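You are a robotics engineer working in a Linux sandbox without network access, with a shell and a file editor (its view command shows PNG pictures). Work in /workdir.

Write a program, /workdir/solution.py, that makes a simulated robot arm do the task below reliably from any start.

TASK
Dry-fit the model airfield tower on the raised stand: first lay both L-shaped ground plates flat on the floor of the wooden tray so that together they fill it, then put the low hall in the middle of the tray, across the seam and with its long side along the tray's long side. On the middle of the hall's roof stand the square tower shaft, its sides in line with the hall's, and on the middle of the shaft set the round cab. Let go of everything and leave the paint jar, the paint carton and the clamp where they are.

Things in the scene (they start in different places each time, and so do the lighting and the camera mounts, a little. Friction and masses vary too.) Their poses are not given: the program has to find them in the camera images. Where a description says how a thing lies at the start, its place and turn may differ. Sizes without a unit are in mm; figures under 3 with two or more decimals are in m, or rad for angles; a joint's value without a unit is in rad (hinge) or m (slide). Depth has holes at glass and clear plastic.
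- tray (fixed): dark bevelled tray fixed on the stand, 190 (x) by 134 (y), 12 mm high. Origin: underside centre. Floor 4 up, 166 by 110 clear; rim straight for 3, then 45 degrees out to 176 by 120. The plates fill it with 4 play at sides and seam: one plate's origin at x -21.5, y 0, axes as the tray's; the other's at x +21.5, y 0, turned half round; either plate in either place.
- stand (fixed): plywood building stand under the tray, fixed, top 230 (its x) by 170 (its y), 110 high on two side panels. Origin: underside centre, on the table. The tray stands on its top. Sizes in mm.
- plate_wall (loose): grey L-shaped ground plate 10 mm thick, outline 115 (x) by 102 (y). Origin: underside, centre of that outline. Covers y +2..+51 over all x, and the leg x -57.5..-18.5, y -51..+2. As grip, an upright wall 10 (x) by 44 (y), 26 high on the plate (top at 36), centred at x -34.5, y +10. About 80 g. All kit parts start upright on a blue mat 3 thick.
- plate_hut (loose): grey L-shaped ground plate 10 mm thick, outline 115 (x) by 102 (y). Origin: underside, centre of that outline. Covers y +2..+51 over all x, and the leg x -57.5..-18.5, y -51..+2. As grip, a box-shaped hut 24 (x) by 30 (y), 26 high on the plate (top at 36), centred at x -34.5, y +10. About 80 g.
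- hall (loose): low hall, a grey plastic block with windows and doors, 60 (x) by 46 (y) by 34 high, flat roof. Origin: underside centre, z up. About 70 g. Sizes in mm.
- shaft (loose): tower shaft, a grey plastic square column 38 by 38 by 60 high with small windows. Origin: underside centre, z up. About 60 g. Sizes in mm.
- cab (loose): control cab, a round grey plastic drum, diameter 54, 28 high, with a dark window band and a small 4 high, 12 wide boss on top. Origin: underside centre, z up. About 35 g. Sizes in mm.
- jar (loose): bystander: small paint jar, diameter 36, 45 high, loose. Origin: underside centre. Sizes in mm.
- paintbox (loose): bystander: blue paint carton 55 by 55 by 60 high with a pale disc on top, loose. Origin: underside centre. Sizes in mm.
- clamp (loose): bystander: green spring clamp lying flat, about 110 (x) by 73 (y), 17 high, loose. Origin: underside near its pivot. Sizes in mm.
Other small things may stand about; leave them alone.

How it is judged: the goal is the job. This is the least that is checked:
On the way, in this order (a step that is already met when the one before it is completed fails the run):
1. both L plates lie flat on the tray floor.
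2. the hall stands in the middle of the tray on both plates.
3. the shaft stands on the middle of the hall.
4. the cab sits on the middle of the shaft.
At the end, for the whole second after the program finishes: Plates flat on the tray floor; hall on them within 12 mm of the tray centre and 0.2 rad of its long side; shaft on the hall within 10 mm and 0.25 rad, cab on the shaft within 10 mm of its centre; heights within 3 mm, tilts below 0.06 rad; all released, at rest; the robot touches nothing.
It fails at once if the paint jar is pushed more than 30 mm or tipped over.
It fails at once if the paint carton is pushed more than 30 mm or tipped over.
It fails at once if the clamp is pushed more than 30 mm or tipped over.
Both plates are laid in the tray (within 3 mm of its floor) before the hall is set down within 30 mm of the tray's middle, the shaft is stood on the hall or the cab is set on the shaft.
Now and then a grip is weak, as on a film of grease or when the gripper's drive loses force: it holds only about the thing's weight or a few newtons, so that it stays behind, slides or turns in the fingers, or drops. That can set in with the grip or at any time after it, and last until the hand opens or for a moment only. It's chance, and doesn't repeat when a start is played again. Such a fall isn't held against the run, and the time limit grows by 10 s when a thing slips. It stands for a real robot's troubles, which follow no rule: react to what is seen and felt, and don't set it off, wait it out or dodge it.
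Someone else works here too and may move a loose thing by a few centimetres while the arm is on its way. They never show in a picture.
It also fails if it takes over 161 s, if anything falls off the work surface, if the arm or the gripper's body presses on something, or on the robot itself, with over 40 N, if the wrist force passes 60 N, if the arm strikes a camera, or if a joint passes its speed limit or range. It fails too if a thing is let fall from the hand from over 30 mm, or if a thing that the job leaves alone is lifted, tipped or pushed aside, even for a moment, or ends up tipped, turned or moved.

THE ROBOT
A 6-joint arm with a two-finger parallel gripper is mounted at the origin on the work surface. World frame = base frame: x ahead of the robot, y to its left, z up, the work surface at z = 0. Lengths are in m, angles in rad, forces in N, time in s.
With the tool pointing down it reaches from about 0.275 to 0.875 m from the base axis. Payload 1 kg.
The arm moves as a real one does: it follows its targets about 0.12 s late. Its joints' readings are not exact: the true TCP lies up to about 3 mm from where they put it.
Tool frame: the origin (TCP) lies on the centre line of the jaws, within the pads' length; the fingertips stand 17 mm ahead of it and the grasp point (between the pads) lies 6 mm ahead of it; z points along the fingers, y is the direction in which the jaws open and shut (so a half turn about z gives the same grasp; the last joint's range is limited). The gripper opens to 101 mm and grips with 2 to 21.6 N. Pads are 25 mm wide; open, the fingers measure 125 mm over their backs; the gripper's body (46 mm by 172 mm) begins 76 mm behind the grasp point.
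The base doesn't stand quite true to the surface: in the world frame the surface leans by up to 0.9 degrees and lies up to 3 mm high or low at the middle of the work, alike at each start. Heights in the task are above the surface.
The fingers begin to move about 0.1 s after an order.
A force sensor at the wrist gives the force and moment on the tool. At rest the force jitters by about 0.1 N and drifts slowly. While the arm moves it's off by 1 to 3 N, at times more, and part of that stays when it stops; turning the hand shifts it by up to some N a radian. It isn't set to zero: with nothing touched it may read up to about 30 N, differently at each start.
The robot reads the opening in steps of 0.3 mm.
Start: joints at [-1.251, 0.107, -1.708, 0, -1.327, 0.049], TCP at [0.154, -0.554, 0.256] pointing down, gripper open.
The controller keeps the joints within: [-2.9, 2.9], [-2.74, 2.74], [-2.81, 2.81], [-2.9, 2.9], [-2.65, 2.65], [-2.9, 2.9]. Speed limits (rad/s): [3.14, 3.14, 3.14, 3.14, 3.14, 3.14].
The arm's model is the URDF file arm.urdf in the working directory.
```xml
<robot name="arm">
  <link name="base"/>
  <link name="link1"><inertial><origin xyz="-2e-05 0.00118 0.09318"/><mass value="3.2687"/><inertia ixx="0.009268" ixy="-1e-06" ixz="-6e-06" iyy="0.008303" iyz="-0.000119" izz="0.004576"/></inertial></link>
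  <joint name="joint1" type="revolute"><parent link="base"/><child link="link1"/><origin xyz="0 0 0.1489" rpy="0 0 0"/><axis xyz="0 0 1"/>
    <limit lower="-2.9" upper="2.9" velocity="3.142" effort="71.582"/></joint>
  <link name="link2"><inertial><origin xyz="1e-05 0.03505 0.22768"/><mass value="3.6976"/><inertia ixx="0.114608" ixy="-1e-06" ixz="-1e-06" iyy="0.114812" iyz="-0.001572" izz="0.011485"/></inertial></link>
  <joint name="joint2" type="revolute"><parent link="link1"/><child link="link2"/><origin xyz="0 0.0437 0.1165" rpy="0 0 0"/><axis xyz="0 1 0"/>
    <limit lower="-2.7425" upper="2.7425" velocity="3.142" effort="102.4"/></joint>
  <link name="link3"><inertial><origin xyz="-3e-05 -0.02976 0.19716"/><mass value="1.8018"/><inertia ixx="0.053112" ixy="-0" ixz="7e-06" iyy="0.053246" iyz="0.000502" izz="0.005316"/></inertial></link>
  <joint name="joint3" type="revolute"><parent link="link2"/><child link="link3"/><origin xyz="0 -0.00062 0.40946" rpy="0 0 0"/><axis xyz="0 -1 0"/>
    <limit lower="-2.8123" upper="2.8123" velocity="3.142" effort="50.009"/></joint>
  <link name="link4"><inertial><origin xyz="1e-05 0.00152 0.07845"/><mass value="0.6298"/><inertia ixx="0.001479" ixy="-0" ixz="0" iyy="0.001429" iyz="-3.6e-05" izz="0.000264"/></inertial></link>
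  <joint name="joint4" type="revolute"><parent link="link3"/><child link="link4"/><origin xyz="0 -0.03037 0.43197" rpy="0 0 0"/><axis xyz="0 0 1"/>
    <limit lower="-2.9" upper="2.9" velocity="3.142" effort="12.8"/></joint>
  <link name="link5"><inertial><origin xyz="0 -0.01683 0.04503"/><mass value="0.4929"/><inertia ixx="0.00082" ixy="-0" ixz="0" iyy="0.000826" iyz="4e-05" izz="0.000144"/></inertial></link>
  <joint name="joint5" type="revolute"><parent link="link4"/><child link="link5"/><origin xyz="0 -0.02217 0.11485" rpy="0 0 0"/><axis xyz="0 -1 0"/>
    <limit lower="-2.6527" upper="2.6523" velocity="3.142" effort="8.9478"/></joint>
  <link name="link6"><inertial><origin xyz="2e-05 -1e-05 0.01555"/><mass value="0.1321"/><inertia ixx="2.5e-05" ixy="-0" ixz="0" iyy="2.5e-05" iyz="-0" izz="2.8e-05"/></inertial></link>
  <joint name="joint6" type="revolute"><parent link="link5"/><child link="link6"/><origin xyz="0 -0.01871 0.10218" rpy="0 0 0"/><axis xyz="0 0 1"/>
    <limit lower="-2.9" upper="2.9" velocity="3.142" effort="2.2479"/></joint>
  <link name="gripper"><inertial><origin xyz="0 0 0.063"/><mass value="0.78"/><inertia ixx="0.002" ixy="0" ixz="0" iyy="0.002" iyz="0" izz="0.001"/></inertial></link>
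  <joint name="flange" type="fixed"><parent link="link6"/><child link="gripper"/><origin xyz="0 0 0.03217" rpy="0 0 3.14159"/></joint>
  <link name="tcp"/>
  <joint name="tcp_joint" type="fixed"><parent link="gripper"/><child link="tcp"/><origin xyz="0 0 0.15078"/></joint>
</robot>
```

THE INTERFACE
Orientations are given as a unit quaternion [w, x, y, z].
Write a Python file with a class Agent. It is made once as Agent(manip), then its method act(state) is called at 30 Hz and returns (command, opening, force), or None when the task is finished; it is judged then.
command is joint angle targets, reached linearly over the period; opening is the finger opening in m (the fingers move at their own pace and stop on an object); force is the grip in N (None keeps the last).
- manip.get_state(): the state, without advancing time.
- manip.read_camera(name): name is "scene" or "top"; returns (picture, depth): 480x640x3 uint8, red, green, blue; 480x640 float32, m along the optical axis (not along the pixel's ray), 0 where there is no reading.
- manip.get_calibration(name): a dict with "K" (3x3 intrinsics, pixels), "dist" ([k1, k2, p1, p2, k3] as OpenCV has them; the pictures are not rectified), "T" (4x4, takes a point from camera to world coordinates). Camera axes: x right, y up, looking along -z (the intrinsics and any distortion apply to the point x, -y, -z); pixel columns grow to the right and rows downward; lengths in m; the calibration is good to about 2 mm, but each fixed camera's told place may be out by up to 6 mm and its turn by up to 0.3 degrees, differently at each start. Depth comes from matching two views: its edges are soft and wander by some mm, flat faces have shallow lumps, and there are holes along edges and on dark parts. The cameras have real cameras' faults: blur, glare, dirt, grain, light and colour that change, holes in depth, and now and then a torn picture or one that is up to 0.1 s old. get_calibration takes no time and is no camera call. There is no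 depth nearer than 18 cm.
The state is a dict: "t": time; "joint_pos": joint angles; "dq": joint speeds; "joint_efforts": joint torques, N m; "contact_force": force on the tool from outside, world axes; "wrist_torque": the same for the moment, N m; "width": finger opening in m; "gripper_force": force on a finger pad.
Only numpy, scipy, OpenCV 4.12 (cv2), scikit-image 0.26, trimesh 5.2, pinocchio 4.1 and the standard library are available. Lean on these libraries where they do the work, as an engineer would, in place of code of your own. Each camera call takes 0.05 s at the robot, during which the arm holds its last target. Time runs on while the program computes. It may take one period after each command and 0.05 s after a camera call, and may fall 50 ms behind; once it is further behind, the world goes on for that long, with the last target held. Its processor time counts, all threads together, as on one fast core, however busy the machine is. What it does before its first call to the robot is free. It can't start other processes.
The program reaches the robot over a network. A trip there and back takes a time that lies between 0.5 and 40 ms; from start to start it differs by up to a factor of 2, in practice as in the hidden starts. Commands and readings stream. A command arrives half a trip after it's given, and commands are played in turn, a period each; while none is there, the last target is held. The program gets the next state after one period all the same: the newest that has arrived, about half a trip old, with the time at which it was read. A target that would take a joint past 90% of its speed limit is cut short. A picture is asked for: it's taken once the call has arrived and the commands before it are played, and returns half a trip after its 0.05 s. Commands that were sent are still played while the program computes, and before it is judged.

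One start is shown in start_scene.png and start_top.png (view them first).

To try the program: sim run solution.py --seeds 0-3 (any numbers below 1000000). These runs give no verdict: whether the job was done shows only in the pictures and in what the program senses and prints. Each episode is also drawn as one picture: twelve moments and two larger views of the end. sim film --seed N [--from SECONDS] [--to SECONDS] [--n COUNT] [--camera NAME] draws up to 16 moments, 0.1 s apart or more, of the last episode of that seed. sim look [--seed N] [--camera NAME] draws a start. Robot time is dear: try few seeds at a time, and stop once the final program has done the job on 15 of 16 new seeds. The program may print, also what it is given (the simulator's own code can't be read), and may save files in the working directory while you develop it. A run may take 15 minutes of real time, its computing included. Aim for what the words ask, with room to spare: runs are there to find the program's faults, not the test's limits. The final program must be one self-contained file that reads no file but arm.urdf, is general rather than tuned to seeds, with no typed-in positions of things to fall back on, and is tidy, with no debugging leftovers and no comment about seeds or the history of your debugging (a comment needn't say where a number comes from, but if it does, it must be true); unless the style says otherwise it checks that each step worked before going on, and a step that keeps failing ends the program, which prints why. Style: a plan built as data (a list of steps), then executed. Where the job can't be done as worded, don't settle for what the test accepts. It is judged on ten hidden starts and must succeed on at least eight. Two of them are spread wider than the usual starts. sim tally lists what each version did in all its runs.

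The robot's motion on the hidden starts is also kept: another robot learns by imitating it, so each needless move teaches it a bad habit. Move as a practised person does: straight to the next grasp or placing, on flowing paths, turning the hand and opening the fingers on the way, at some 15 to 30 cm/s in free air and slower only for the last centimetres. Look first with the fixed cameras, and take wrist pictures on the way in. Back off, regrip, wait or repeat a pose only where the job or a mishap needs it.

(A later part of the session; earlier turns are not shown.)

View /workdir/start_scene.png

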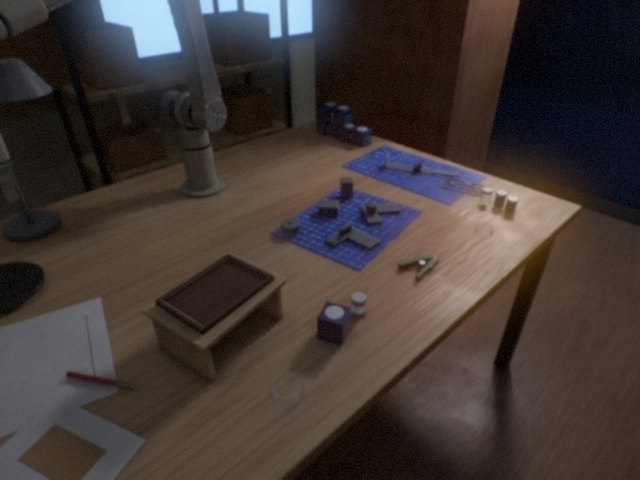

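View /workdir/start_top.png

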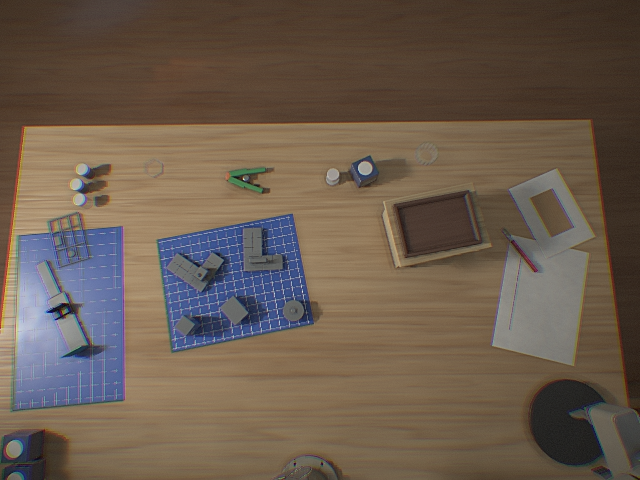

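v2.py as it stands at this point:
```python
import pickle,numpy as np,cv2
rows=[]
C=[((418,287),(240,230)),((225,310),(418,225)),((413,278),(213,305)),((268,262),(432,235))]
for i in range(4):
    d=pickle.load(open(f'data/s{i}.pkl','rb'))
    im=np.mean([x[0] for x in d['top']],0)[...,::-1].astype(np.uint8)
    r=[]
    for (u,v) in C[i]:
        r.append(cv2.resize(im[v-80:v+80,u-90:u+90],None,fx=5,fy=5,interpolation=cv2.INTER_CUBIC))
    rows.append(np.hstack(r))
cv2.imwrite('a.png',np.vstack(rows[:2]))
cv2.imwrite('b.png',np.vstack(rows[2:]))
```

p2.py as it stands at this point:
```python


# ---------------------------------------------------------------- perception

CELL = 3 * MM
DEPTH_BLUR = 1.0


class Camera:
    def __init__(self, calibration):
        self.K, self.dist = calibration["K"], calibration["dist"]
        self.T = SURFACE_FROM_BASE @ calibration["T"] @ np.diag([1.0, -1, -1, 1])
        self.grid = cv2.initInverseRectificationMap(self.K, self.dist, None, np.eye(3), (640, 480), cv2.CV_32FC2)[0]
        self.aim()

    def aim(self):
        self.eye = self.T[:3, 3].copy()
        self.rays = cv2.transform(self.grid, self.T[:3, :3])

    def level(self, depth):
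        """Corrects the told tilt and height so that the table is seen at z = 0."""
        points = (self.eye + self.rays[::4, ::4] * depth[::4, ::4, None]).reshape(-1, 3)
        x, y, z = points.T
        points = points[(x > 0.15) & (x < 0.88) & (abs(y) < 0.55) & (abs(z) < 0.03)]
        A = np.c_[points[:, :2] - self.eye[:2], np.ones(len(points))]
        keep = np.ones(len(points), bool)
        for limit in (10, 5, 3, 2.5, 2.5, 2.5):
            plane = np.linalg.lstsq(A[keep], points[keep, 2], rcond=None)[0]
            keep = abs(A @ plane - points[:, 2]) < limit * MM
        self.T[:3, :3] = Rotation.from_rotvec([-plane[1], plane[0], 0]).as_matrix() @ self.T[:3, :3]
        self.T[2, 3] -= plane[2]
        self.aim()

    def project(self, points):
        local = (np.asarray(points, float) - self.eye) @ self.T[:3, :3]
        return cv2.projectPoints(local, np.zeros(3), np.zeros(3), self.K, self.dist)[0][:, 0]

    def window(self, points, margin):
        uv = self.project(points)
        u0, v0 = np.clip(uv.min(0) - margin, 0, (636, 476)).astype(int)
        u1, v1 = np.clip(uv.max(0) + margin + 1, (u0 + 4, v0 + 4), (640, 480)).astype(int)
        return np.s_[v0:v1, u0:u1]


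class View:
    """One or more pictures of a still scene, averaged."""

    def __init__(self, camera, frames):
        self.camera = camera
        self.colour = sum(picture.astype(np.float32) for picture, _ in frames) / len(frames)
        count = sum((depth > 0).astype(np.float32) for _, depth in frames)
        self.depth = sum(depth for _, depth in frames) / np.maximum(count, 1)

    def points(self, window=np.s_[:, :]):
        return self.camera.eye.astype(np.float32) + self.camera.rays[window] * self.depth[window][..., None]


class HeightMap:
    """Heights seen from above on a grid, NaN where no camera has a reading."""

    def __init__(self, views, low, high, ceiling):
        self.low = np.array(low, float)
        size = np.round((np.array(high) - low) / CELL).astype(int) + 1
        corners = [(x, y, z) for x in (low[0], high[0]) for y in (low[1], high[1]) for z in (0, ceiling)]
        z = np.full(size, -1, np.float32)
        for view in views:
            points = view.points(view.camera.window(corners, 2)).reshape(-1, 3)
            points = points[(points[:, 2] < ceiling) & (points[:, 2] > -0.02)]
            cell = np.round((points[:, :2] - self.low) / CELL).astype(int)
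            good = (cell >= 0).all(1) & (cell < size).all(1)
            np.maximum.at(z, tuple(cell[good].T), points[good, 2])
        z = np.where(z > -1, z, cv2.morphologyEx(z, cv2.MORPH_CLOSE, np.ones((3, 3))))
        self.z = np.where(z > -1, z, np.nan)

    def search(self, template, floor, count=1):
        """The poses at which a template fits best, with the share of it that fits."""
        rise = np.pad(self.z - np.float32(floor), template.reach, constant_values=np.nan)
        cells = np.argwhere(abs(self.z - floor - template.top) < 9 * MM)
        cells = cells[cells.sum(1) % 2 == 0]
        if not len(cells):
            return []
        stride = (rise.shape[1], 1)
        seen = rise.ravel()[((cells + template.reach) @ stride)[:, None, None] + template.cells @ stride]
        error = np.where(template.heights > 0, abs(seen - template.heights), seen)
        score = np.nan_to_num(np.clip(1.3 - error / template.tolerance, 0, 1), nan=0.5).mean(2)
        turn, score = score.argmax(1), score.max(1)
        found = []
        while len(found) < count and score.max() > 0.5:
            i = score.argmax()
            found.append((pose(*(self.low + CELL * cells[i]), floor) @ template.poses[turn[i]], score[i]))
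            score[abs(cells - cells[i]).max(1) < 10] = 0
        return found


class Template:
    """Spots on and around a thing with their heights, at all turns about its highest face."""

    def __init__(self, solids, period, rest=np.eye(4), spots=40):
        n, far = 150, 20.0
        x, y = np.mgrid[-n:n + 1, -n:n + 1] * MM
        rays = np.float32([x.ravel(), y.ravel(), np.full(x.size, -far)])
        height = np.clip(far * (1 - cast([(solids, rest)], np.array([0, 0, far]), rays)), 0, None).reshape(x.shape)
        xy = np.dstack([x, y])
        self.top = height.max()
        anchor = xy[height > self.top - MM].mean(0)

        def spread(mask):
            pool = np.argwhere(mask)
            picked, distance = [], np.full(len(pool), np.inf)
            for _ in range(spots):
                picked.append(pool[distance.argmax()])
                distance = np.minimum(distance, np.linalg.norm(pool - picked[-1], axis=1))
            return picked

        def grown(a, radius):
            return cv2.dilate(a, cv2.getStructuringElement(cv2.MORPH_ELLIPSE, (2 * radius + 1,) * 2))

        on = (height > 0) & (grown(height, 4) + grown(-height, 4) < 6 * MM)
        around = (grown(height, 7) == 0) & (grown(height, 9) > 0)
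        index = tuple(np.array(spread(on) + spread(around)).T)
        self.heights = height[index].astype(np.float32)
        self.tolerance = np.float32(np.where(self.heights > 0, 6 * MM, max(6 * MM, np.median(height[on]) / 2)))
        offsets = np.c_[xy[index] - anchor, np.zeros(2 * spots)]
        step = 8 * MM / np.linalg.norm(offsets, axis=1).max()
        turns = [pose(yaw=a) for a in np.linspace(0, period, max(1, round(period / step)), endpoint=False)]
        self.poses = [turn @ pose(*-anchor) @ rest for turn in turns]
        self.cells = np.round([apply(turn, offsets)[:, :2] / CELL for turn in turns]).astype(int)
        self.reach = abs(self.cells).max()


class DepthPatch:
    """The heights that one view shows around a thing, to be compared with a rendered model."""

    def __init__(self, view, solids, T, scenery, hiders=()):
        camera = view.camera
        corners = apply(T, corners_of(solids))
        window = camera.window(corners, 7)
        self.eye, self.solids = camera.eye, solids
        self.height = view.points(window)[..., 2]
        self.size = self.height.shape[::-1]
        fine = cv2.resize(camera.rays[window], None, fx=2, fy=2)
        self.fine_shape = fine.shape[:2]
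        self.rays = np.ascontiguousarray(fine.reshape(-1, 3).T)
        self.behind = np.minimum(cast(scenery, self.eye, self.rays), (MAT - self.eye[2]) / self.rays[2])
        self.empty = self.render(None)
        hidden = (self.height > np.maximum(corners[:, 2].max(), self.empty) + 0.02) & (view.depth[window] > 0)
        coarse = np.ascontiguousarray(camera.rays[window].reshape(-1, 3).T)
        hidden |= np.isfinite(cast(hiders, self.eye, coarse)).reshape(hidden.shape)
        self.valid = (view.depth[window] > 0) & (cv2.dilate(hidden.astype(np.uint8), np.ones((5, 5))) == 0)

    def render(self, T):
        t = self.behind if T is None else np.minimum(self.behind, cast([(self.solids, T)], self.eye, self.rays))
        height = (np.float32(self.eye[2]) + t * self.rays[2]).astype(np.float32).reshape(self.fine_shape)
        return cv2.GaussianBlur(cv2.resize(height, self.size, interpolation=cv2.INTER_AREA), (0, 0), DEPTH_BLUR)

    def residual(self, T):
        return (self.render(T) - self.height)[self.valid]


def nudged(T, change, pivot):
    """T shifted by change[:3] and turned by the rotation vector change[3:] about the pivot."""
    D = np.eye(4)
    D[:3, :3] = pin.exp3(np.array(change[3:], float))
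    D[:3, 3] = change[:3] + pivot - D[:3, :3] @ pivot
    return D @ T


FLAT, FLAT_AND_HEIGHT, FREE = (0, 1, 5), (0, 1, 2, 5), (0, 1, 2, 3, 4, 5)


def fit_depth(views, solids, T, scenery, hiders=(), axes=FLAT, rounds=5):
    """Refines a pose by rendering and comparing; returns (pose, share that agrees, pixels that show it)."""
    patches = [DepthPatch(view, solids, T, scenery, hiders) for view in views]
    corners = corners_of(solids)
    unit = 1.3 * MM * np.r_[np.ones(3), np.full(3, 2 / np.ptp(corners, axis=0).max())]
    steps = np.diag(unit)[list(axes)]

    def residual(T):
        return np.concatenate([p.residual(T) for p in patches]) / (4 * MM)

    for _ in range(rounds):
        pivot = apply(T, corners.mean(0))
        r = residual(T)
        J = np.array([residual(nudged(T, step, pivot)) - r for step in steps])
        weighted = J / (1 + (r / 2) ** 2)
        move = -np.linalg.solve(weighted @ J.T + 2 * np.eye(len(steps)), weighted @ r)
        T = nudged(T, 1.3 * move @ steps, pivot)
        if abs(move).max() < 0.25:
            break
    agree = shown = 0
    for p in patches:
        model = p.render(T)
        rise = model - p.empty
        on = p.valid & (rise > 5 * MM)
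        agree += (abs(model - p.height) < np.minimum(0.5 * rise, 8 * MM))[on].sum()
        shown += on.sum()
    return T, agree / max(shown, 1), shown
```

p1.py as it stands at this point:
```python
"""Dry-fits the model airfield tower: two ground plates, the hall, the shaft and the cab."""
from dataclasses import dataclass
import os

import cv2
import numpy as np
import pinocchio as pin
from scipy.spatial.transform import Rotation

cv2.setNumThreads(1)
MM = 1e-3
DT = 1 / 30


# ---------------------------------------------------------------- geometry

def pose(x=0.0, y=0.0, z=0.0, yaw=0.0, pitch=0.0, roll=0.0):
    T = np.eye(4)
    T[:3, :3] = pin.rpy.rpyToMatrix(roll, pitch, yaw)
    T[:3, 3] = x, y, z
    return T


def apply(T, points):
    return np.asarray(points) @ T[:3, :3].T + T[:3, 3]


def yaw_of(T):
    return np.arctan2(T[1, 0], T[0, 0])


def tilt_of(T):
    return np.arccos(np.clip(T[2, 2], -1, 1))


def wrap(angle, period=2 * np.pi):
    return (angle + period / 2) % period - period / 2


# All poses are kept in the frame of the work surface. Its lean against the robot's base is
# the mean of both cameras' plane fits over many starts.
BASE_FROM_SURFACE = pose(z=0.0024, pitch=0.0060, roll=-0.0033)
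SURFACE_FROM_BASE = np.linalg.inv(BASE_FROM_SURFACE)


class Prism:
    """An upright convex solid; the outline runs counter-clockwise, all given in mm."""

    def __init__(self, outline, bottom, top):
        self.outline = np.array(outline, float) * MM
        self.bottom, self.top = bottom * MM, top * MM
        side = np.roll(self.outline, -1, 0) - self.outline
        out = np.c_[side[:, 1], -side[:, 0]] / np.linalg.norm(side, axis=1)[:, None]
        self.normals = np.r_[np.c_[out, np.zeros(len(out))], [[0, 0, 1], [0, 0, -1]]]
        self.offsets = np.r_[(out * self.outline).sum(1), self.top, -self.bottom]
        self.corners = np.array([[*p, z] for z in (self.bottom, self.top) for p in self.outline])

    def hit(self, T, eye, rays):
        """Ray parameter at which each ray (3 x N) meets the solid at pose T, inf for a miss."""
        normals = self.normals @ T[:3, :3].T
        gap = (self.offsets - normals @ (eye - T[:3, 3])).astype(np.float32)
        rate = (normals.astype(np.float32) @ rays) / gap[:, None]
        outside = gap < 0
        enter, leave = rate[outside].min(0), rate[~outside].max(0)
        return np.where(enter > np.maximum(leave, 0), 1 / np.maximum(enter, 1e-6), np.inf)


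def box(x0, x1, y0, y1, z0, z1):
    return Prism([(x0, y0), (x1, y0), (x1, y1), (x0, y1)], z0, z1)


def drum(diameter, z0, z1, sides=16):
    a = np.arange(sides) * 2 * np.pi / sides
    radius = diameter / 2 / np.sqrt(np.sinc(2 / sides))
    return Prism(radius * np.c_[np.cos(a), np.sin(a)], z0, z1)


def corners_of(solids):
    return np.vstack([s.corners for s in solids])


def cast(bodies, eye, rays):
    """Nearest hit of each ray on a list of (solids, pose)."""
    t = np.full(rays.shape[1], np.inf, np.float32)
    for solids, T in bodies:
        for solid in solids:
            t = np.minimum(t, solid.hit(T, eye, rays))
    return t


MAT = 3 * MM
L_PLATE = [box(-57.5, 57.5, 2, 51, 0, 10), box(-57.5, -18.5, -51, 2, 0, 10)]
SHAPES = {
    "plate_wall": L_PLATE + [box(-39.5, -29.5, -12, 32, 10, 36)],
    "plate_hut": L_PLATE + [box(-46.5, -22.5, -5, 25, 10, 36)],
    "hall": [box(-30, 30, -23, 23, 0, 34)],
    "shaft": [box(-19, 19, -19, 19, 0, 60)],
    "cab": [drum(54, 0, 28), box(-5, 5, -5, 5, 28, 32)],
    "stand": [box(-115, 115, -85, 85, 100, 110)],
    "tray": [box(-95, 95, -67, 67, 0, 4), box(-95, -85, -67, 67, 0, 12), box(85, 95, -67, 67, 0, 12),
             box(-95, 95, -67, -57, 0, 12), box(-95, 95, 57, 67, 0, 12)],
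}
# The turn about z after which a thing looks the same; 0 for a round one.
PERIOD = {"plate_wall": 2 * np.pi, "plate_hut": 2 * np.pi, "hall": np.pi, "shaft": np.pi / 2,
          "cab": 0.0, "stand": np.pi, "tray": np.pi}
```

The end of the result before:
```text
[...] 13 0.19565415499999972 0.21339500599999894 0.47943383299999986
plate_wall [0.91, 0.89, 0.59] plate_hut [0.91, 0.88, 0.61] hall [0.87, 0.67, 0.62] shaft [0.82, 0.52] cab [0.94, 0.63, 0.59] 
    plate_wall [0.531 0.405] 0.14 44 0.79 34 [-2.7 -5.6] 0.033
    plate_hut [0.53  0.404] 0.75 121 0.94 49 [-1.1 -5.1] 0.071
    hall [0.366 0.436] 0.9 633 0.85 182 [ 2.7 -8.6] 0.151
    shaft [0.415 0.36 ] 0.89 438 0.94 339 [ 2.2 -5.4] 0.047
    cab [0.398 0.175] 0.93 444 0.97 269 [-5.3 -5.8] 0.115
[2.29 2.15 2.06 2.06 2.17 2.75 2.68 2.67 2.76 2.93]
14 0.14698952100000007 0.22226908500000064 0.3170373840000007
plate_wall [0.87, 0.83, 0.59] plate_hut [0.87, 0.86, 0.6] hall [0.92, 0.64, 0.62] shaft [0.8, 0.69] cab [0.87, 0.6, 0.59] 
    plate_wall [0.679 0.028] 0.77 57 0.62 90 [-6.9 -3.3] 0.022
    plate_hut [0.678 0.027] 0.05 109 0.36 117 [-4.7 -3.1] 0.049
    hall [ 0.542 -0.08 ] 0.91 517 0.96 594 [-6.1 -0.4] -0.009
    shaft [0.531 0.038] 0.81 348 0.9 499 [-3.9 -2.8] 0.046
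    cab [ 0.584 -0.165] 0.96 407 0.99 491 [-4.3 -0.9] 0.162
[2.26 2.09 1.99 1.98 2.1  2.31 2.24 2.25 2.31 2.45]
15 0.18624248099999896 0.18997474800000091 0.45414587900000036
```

```bash
cd /workdir; sed -i 's/^DEPTH_BLUR = 1.0/DEPTH_BLUR = 1.4/' p2.py; cat >> p1.py <<'E'
L_OUTLINE = Prism([(-57.5, -51), (-18.5, -51), (-18.5, 2), (57.5, 2), (57.5, 51), (-57.5, 51)], 0, 10)
OUTLINES = {"plate_wall": L_OUTLINE, "plate_hut": L_OUTLINE, "hall": SHAPES["hall"][0],
            "shaft": SHAPES["shaft"][0], "cab": SHAPES["cab"][0], "tray": box(-95, 95, -67, 67, 0, 12)}
E
cat > p3.py <<'E'


def outline_spots(outline, T, eye):
    """Short stretches (N x 5 x 3) of a thing's outline as seen from `eye`, with normals and weights."""
    stretches, normals, weights = [], [], []
    for a, b, normal in zip(outline.outline, np.roll(outline.outline, -1, 0), outline.normals):
        length = np.linalg.norm(b - a)
        count = max(1, round(length / (12 * MM)))
        end = min(2.5 * MM / length, 0.1)
        line = a + np.linspace(end, 1 - end, 5 * count)[:, None] * (b - a)
        normal = T[:3, :3] @ normal
        side_shows = normal @ (eye - apply(T, [*a, 0])) > 0
        for z, weight in [(outline.bottom, 0.7), (outline.top, 0.3)] if side_shows else [(outline.top, 1.0)]:
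            stretches.append(apply(T, np.c_[line, np.full(len(line), z)]).reshape(count, 5, 3))
            normals += [normal] * count
            weights += [weight] * count
    return np.concatenate(stretches), np.array(normals), np.array(weights)


def fit_edges(view, name, T, shift, turn, polarity=0, hiders=()):
    """Shifts and turns a pose until its outline lies on the picture's edges.

    `polarity` is +1 for a thing known to be lighter than its ground, -1 for a darker one.
    Returns the pose and its information matrix in (x, y, yaw), counted in supporting stretches.
    """
    camera = view.camera
    stretches, normals, weights = outline_spots(OUTLINES[name], T, camera.eye)
    if hiders:
        probes = stretches[:, [0, 4], None] + np.array([-4, 4])[:, None] * MM * normals[:, None, None]
        hits = cast(hiders, camera.eye, np.float32(probes.reshape(-1, 3) - camera.eye).T)
        free = (hits.reshape(-1, 4) > 1).all(1)
        stretches, normals, weights = stretches[free], normals[free], weights[free]
    if len(stretches) < 3:
        return T, np.zeros((3, 3))
    pivot = T[:3, 3]
    arms = stretches.mean(1) - pivot
    lever = np.linalg.norm(arms[:, :2], axis=1).max()
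    J = np.c_[normals[:, :2], np.cross(arms, normals)[:, 2] / lever]
    span = np.array([shift, shift, turn * lever])
    step = 0.25 * MM
    half = int((1.5 * shift + span[2]) / step) + 30
    start = camera.project(stretches.reshape(-1, 3))
    along = (camera.project((stretches + step * normals[:, None]).reshape(-1, 3)) - start)
    spots = start[:, None] + np.arange(-half, half + 1)[:, None] * along[:, None]
    profile = cv2.remap(view.colour, spots.astype(np.float32), None, cv2.INTER_CUBIC)
    profile = np.sqrt(np.clip(profile.reshape(len(J), 5, -1, 3).mean(1), 1, None))
    slope = gaussian_filter1d(profile, 1.2 * MM / step, axis=1, order=1) * MM / step
    strength = -polarity * slope[..., 1] if polarity else np.sqrt(slope ** 2 @ [0.25, 0.5, 0.25])
    strength = strength / (np.maximum(strength, 0).max(1, keepdims=True) + 0.1)
    strength = np.maximum(strength, -0.2)
    rows = np.arange(len(J))

    def support(moves):
        return strength[rows, np.clip(np.round(moves @ J.T / step).astype(int) + half, 0, 2 * half)]

    best, pitch = np.zeros(3), max(1.0 * MM, shift / 16)
    for _ in range(3):
        axes = [np.arange(-round(s / pitch), round(s / pitch) + 1) * pitch for s in span]
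        moves = best + np.stack(np.meshgrid(*axes), -1).reshape(-1, 3)
        best = moves[(support(moves) @ weights - 0.3 * ((moves / shift) ** 2).sum(1)).argmax()]
        span, pitch = np.minimum(span, 1.5 * pitch), pitch / 2.5
    J_metric = J * [1, 1, lever]
    backing = weights * np.clip(2 * support(best), 0, 1)
    return nudged(T, [best[0], best[1], 0, 0, 0, best[2] / lever], pivot), (J_metric.T * backing) @ J_metric


def find_stand(heights):
    """The stand's pose from the raised patch whose size is nearest to that of its top."""
    raised = cv2.morphologyEx((heights.z > 0.09).astype(np.uint8), cv2.MORPH_CLOSE, np.ones((3, 3)))
    raised = cv2.morphologyEx(raised, cv2.MORPH_OPEN, np.ones((5, 5)))
    best, least = None, 0.04
    for contour in cv2.findContours(raised, cv2.RETR_EXTERNAL, cv2.CHAIN_APPROX_SIMPLE)[0]:
        (j, i), (a, b), angle = cv2.minAreaRect(contour)
        misfit = abs(max(a, b) * CELL - 0.230) + abs(min(a, b) * CELL - 0.170)
        if misfit < least:
            yaw = -np.radians(angle) + (np.pi / 2 if a > b else 0)
            best, least = pose(*(heights.low + CELL * np.array([i, j])), 0, yaw), misfit
    return best
E
sed -i 's/^from scipy.spatial.transform import Rotation/from scipy.ndimage import gaussian_filter1d\n&/' p1.py
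cat > t2.py <<'E'
exec(open('p1.py').read()+open('p2.py').read()+open('p3.py').read())
import pickle,time,sys
KIT=['plate_wall','plate_hut','hall','shaft','cab']
TP={n:Template(SHAPES[n],PERIOD[n]) for n in KIT}
def draw(im,cam,solids,T,o,k,col=(0,0,255)):
    for s in solids:
        uv=cam.project(apply(T,s.corners[len(s.outline):]))
        cv2.polylines(im,[np.round(((uv-o+.5)*k-.5)*16).astype(np.int32)],True,col,1,cv2.LINE_AA,4)
def df(A,B): return np.r_[(A-B)[:2,3]*1e3,wrap(yaw_of(A)-yaw_of(B))*100].round(1)
if __name__=='__main__':
  ims=[];ims2=[]
  for i in range(16):
    d=pickle.load(open(f'data/s{i}.pkl','rb'))
    V={}
    for c in('top','scene'):
        cam=Camera(d[c+'_cal']);V[c]=View(cam,d[c][:3]);cam.level(V[c].depth)
    hm=HeightMap([V['top']],(.2,-.6),(.9,.6),.16)
    S=find_stand(hm);t0=time.process_time()
    T0=S@pose(z=.11)
    T1,_=fit_edges(V['top'],'tray',T0,.026,.15,-1)
    T,I=fit_edges(V['top'],'tray',T1,.003,.02,-1);t1=time.process_time()
    Ta,_=fit_edges(View(V['top'].camera,d['top'][3:4]),'tray',T,.003,.02,-1)
    Td,a,n=fit_depth([V['top']],SHAPES['tray'],T,[(SHAPES['stand'],S)],axes=FLAT_AND_HEIGHT)
    Ts,Is=fit_edges(V['scene'],'tray',T,.014,.02,-1)
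    print(i,'tray',T[:2,3].round(3),df(T,T0),'one',df(Ta,T),'depth',df(Td,T),round(Td[2,3],4),round(a,2),'scene',df(Ts,T),np.diag(I)[:2].round(),round(t1-t0,3))
    cam=V['top'].camera
    c=cam.project([T[:3,3]])[0].astype(int)-(60,50)
    im=cv2.resize(V['top'].colour[c[1]:c[1]+100,c[0]:c[0]+120,::-1].astype(np.uint8),None,fx=4,fy=4,interpolation=cv2.INTER_CUBIC)
    draw(im,cam,[OUTLINES['tray']],T,c,4,(0,255,0));ims2.append(im)
    W={}
    for n in KIT:
        P=hm.search(TP[n],MAT,2)[0][0]
        P,a,s=fit_depth([V['top']],SHAPES[n],P,[])
        W[n],I=fit_edges(V['top'],n,P,.004,{'cab':0,'hall':.15,'shaft':.25}.get(n,.06))
        Q,_=fit_edges(V['scene'],n,W[n],.012,0)
        print('    ',n,df(W[n],P),np.diag(I)[:2].round(),df(Q,W[n]))
    c=cam.project([np.mean([W[n][:3,3] for n in KIT],0)])[0].astype(int)-(80,70)
    im=cv2.resize(V['top'].colour[c[1]:c[1]+140,c[0]:c[0]+160,::-1].astype(np.uint8),None,fx=4,fy=4,interpolation=cv2.INTER_CUBIC)
    for n in KIT: draw(im,cam,[OUTLINES[n]],W[n],c,4)
    ims.append(im)
  cv2.imwrite('a.png',np.vstack([np.hstack(ims[i:i+3]) for i in range(3,12,3)]))
  cv2.imwrite('b.png',np.vstack([np.hstack(ims2[i:i+4]) for i in range(0,16,4)]))
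E
OMP_NUM_THREADS=1 python t2.py
```

View /workdir/b.png

```text
0 tray [0.637 0.173] [-8.1  4.9  8.8] one [0.  0.2 0. ] depth [-1.5  1.4  2. ] 0.1098 0.94 scene [  5.  -16.2   0.5] [27. 21.] 0.126
     plate_wall [ 1.3 -0.2 -0.3] [15. 19.] [ 1.6 -3.4  0. ]
     plate_hut [-0.2  1.4 -1.1] [19. 16.] [-4.8 -1.8  0. ]
     hall [ 0.   2.4 -0.5] [7. 8.] [ 2.2 -3.4  0. ]
     shaft [-0.4 -0.8 -4.8] [6. 6.] [ 3.7 -6.5  0. ]
     cab [-1.1  0.2  0. ] [7. 7.] [ 0.8 -5.3  0. ]
1 tray [ 0.643 -0.274] [-5.4 -5.8 -3.3] one [0.  0.  0.1] depth [0.4 0.6 0.8] 0.1096 0.91 scene [ 7.2 -9.8  0.3] [27. 21.] 0.083
     plate_wall [0.2 0.8 1.3] [16. 17.] [-0.4  1.3  0. ]
     plate_hut [ 0.8 -1.  -3.3] [17. 16.] [ 7.8 -9.2  0. ]
     hall [ 2.4  1.8 -0.7] [10.  8.] [3.6 0.2 0. ]
     shaft [  0.7  -0.8 -11.3] [5. 5.] [ 2.7 -8.8  0. ]
     cab [0.2 2.4 0. ] [7. 7.] [-11.8   2.5   0. ]
2 tray [0.479 0.25 ] [-1.2  1.4 -2.4] one [-0.2 -0.3 -0.1] depth [-0.1  0.6  1.7] 0.1102 0.94 scene [-9.  -6.8  0.4] [31. 20.] 0.067
     plate_wall [ 0.8 -0.1 -4.4] [17. 16.] [-6.7  0.2  0. ]
     plate_hut [-1.3 -1.8  2.2] [18. 17.] [-11.2   2.    0. ]
     hall [ 0.2  1.8 -3.6] [9. 9.] [-4.8 -2.2  0. ]
     shaft [-0.4 -1.   0.4] [6. 5.] [-4.8  1.4  0. ]
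     cab [-2.6  1.2  0. ] [7. 7.] [-4.   1.6  0. ]
3 tray [ 0.63  -0.283] [-1.6 -5.8  0.1] one [-0.2  0.  -0.1] depth [ 0.8  0.3 -1.2] 0.1099 0.94 scene [-2.8  1.   0.7] [27. 22.] 0.091
     plate_wall [0.8 0.6 0.8] [18. 16.] [-1.7  8.   0. ]
     plate_hut [0.  1.  2.2] [17. 16.] [-2.   7.8  0. ]
     hall [0.6 0.8 0.7] [9. 7.] [-4.6 -3.   0. ]
     shaft [1.  0.8 7.2] [4. 5.] [-4.4 -2.6  0. ]
     cab [1.6 1.  0. ] [8. 8.] [ 1.8 -2.8  0. ]
4 tray [0.659 0.183] [-11.   -0.7   0. ] one [0. 0. 0.] depth [ 1.3  0.4 -0.5] 0.1093 0.92 scene [-2.6 -6.8  0.3] [30. 20.] 0.096
     plate_wall [-1.  -1.8  1.4] [19. 16.] [1.8 0.8 0. ]
     plate_hut [-0.8 -1.4  1.9] [19. 16.] [2.1 0.8 0. ]
     hall [-0.2 -0.6  0.7] [8. 9.] [-0.2 -0.6  0. ]
     shaft [-0.2  0.4 -2.7] [5. 5.] [ 4.1 -2.4  0. ]
     cab [ 0.  -0.6  0. ] [7. 7.] [ 1.3 -0.4  0. ]
5 tray [ 0.538 -0.247] [-2.6 11.2 -1.6] one [0. 0. 0.] depth [1.5 1.4 1.1] 0.1099 0.94 scene [ 4.3 -1.2  1.2] [28. 23.] 0.082
     plate_wall [0.8 0.4 5. ] [15. 19.] [4.  1.2 0. ]
     plate_hut [1.4 0.5 0.5] [16. 16.] [-7.1  7.6  0. ]
     hall [ 1.2 -0.4 -2.3] [7. 7.] [-1.  0.  0.]
     shaft [ 2.  -1.  -6.6] [5. 4.] [ -1.  -10.7   0. ]
     cab [2.3 0.2 0. ] [7. 7.] [2.4 0.9 0. ]
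6 tray [0.597 0.297] [  9.1 -13.8  -6.6] one [ 0.6 -0.4  0.6] depth [-3.3  1.1 -4.9] 0.1097 0.89 scene [  5.1 -16.2  -1.7] [27. 18.] 0.08
     plate_wall [-0.2  1.2 -1.7] [16. 19.] [3.  0.6 0. ]
     plate_hut [ 0.4 -0.4 -0.6] [16. 19.] [ 3.  -0.4  0. ]
     hall [-0.2  1.   1.2] [8. 9.] [ 4.2 -3.   0. ]
     shaft [-0.6  1.4  3. ] [6. 6.] [ 5.2 -8.   0. ]
     cab [ 1.4 -1.4  0. ] [7. 7.] [ 2.9 -7.6  0. ]
7 tray [ 0.582 -0.276] [ 1.2  2.  -4.5] one [ 0.   0.  -0.1] depth [0.2 1.2 0.4] 0.1097 0.93 scene [ 6.8  0.1 -0.6] [32. 22.] 0.077
     plate_wall [0.8 0.6 0.1] [18. 16.] [6.8 1.5 0. ]
     plate_hut [-1.6  1.5  2.2] [17. 18.] [ 6.4 -3.2  0. ]
     hall [ 0.   1.8 -0.5] [8. 9.] [12.2 -1.4  0. ]
     shaft [-0.8  2.6 -3. ] [6. 5.] [ 7.1 -2.9  0. ]
     cab [-1.4  1.4  0. ] [8. 8.] [7.4 1.2 0. ]
8 tray [0.554 0.193] [ 1.2 -4.6 -6.6] one [-0.3  0.  -0.1] depth [-0.1  0.2  0.2] 0.1098 0.92 scene [ 2.7 -5.4 -0.3] [30. 22.] 0.07
     plate_wall [1.2 2.2 0.4] [19. 15.] [2.8 6.6 0. ]
     plate_hut [-0.4  0.2  0.6] [15. 18.] [4.8 6.  0. ]
     hall [1.2 0.6 0.7] [8. 7.] [4.  2.8 0. ]
     shaft [-0.2  1.2 -2.7] [5. 6.] [4.9 1.2 0. ]
     cab [-1.2 -0.2  0. ] [7. 7.] [3.2 5.4 0. ]
9 tray [ 0.438 -0.277] [ -2.2   3.5 -10.2] one [0.2 0.  0.1] depth [ 0.3 -0.3 -1.7] 0.1098 0.93 scene [-5.8 -8.6 -0.1] [31. 22.] 0.07
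     plate_wall [ 0.8  1.8 -0.8] [16. 18.] [-8.8 -3.   0. ]
     plate_hut [ 0.4  1.8 -1.1] [16. 18.] [-8.6 -2.8  0. ]
     hall [ 1.2  0.2 -1.8] [7. 8.] [-9.2 -1.7  0. ]
     shaft [-1.8  0.2 -3.4] [5. 5.] [-8.8 -7.   0. ]
     cab [1.1 1.  0. ] [7. 6.] [-7.6 -5.6  0. ]
10 tray [0.617 0.278] [-9.1  3.5  1.9] one [0. 0. 0.] depth [ 0.4 -0.7 -0. ] 0.11 0.92 scene [ 3.2 -1.6 -1.1] [27. 20.] 0.076
     plate_wall [-3.   0.4  1.8] [15. 19.] [1.2 9.1 0. ]
     plate_hut [-2.4  0.   0.6] [15. 19.] [1.  9.2 0. ]
     hall [-0.6  1.4 -6.1] [ 7. 10.] [2.2 7.8 0. ]
     shaft [-1.1 -0.6 -2.7] [5. 5.] [-2.   0.6  0. ]
     cab [-0.7  0.6  0. ] [8. 8.] [-8.4  5.6  0. ]
11 tray [0.421 0.155] [ 1.8 -2.3  4. ] one [-0.2 -0.2  0.1] depth [-0.5  1.4 -1.4] 0.1092 0.9 scene [-1.8 -9.2  0.9] [31. 20.] 0.062
     plate_wall [-0.6  1.   2.8] [16. 19.] [-0.8 -3.2  0. ]
     plate_hut [ 1.3 -0.8 -0.6] [16. 18.] [-8.4  0.2  0. ]
     hall [-1.3  1.4  1.8] [8. 9.] [-0.1 -3.6  0. ]
     shaft [-0.6  1.6 -7.5] [5. 5.] [ 2.6 -7.2  0. ]
     cab [0.2 0.8 0. ] [8. 7.] [-9.2 -5.2  0. ]
12 tray [ 0.647 -0.284] [ 6.   5.4 -9.1] one [ 0.  -0.  -0.3] depth [-0.3  2.2  0.1] 0.1099 0.9 scene [1.6 4.8 0.1] [26. 22.] 0.075
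     plate_wall [ 1.8  0.8 -2.8] [17. 18.] [0.  3.8 0. ]
     plate_hut [ 0.2  2.8 -1.5] [14. 17.] [-0.4 -1.   0. ]
     hall [ 1.   0.  -2.1] [8. 8.] [1.7 2.8 0. ]
     shaft [ 0.   0.8 -0.4] [4. 5.] [-1.4  3.   0. ]
     cab [-2.  -0.2  0. ] [7. 6.] [-0.1  4.8  0. ]
13 tray [ 0.57  -0.199] [ 2.9  3.8 -9.2] one [-0.1 -0.4  0.1] depth [2.1 7.1 1.7] 0.1102 0.93 scene [-3.4  6.  -0.6] [26. 19.] 0.07
     plate_wall [-0.4  1.2  4.7] [16. 16.] [-3.6 -0.2  0. ]
     plate_hut [-0.3  1.   5.4] [16. 16.] [-3.7 -0.2  0. ]
     hall [-0.8  0.  -5.9] [8. 7.] [-3.8  1.   0. ]
     shaft [0.8 1.2 2. ] [5. 6.] [-6.2  0.4  0. ]
     cab [-1.8 -0.2  0. ] [7. 6.] [10.9 14.1  0. ]
14 tray [ 0.618 -0.161] [-5.9 -5.   4.3] one [ 0.   0.  -0.3] depth [-1.3  7.5  2.2] 0.1106 0.94 scene [-1.4 -0.5  0.4] [25. 21.] 0.074
     plate_wall [-1.2  1.4 -0.8] [15. 17.] [-4.2  0.4  0. ]
     plate_hut [-1.   1.4  1.9] [15. 17.] [-4.2  0.2  0. ]
     hall [-0.6  0.   2. ] [8. 7.] [-3.4  5.2  0. ]
     shaft [0.8 3.6 3.6] [5. 5.] [ 2.3 -3.8  0. ]
     cab [-2.4  1.2  0. ] [7. 6.] [-7.5 -8.2  0. ]
15 tray [0.534 0.315] [-12.2   7.7   0.4] one [ 0.2  0.  -0.1] depth [ 6.6 -1.2  0.4] 0.1095 0.89 scene [ -0.4 -12.7  -0.1] [27. 19.] 0.099
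     plate_wall [-0.2 -0.6  0.6] [14. 19.] [-2.   3.4  0. ]
     plate_hut [ 0.1 -0.8 -0.2] [14. 19.] [-2.   3.4  0. ]
     hall [1.5 0.2 4.9] [8. 9.] [-2.2 -1.4  0. ]
     shaft [ 1.4 -0.8  1.1] [5. 5.] [-0.1  8.2  0. ]
     cab [-0.8  0.2  0. ] [7. 7.] [-4.2 -1.1  0. ]
```

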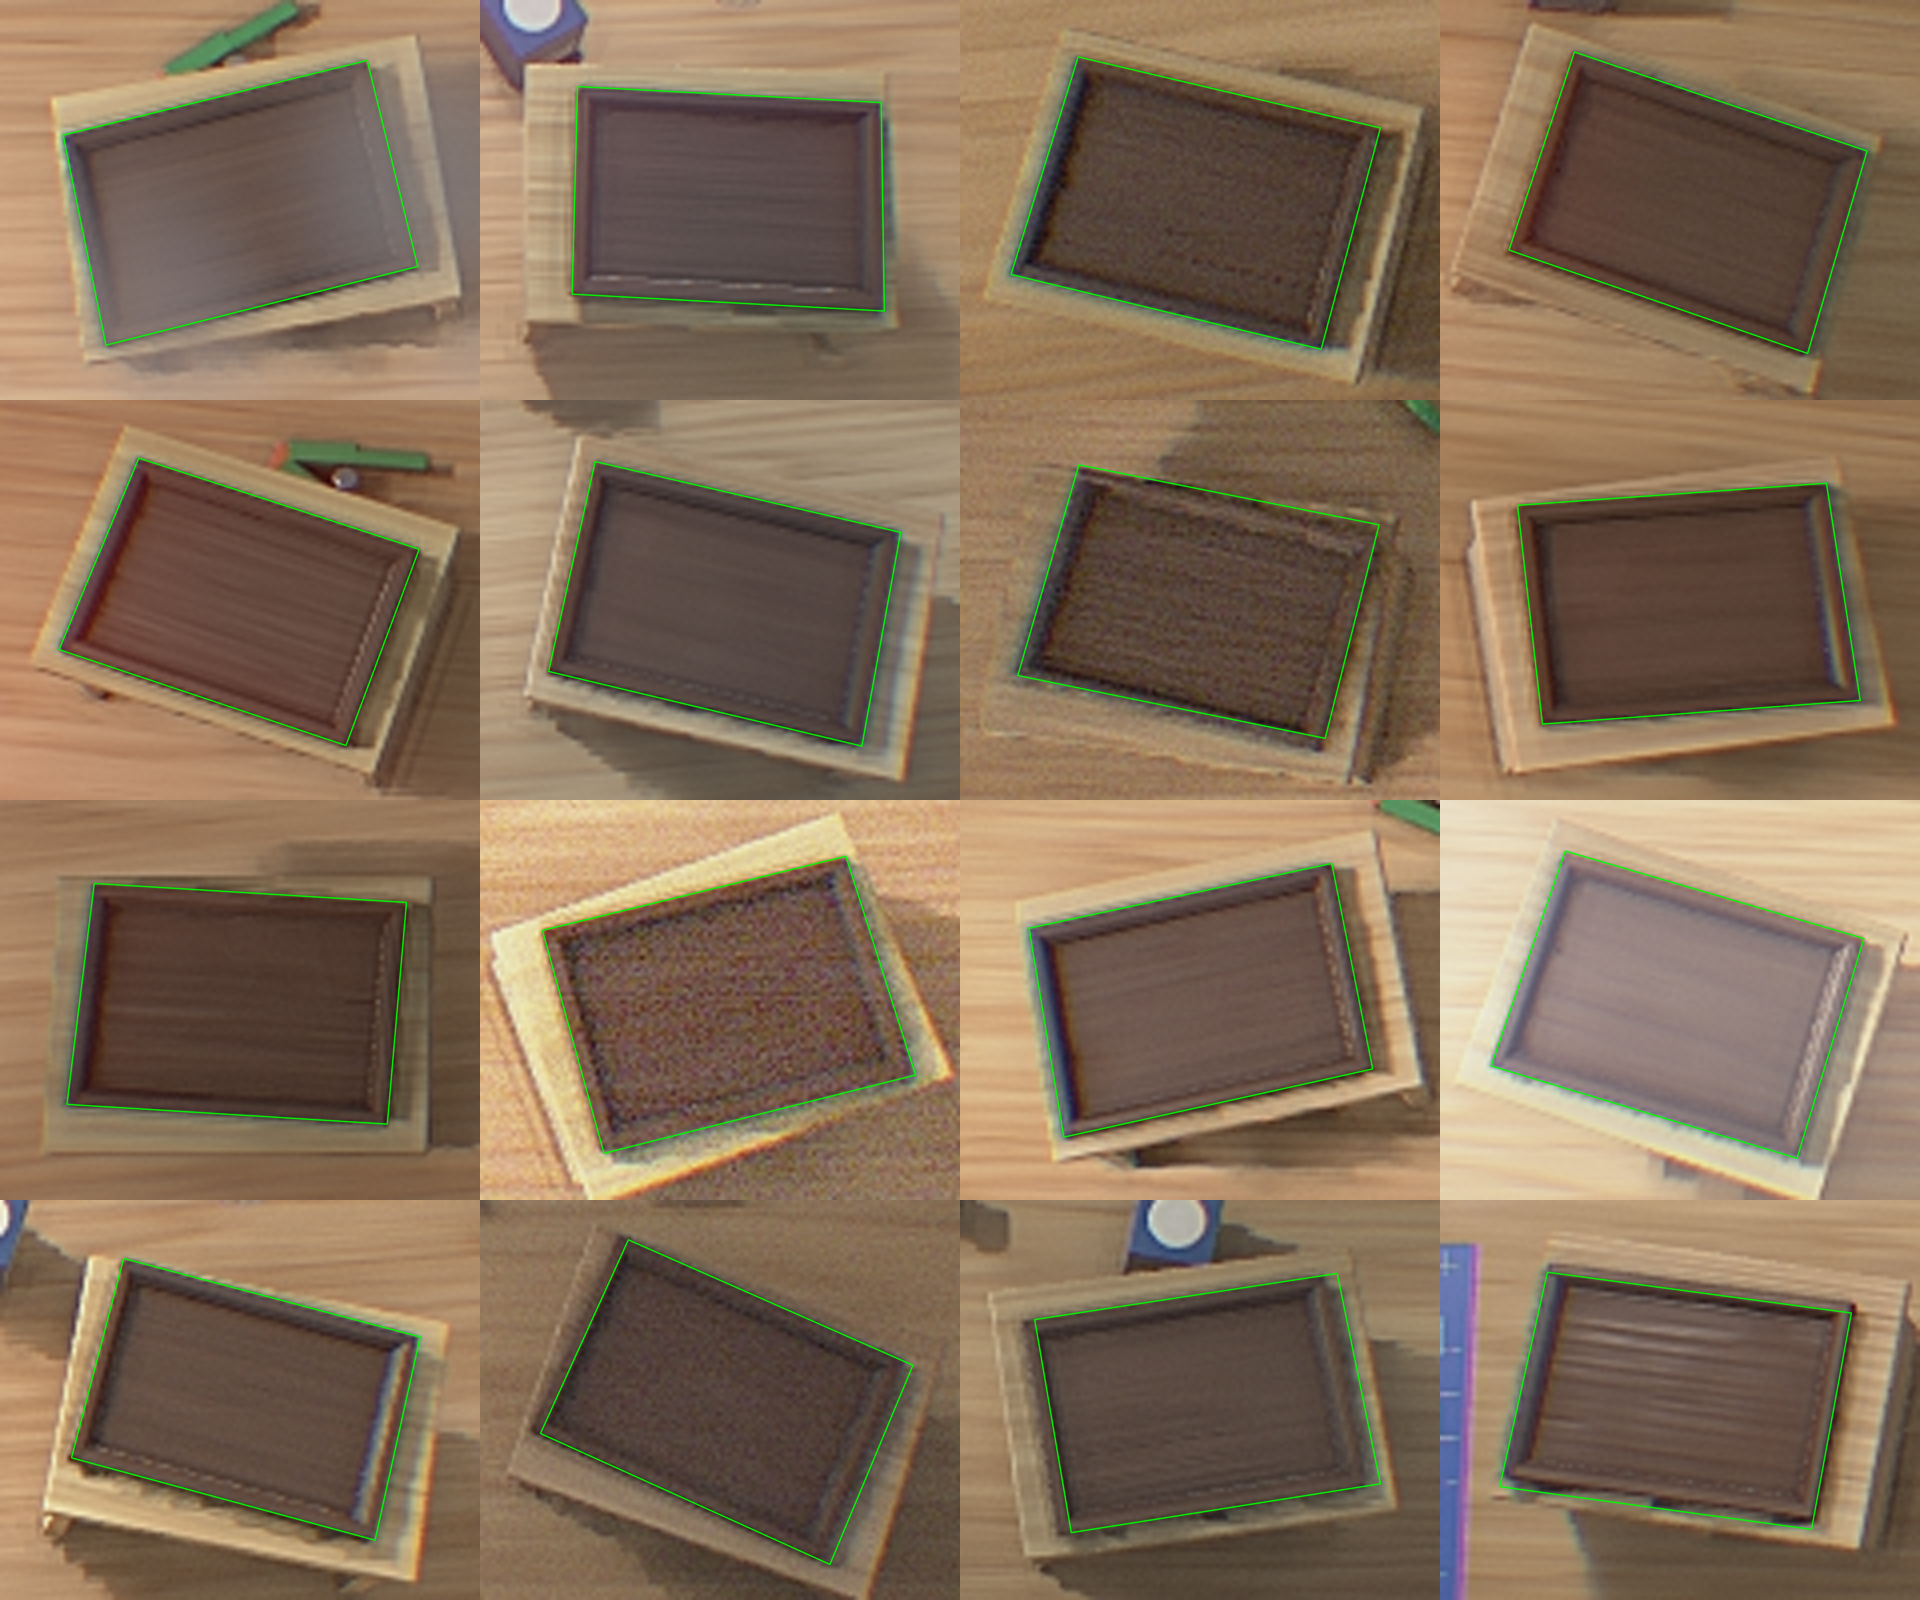

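```bash
cd /workdir; cat > t3.py <<'E'
__name__='x';exec(open('t2.py').read())
rows=[]
for i in(6,13,14,15):
    d=pickle.load(open(f'data/s{i}.pkl','rb'))
    cam=Camera(d['top_cal']);V=View(cam,d['top'][:3]);cam.level(V.depth)
    hm=HeightMap([V],(.2,-.6),(.9,.6),.16)
    S=find_stand(hm);T0=S@pose(z=.11)
    T1,_=fit_edges(V,'tray',T0,.026,.15,-1)
    T,I=fit_edges(V,'tray',T1,.003,.02,-1)
    c=cam.project([T[:3,3]])[0].astype(int)-(60,50)
    z=V.points()[...,2]
    zi=cv2.applyColorMap(np.clip((z-.1)/.03*255,0,255).astype(np.uint8),cv2.COLORMAP_TURBO)[...,::-1]
    r=[]
    for k,src in enumerate([d['top'][0][0],d['top'][1][0],d['top'][2][0],zi]):
        im=cv2.resize(src[c[1]:c[1]+100,c[0]:c[0]+120,::-1].astype(np.uint8),None,fx=4,fy=4,interpolation=cv2.INTER_CUBIC)
        if k>=2:draw(im,cam,[OUTLINES['tray']],T,c,4,(0,255,0) if k==2 else(0,0,0))
        if k==3:draw(im,cam,SHAPES['stand'],S,c,4,(255,255,255))
        r.append(im)
    rows.append(np.hstack(r))
cv2.imwrite('b.png',np.vstack(rows))
E
python t3.py
```

View /workdir/b.png

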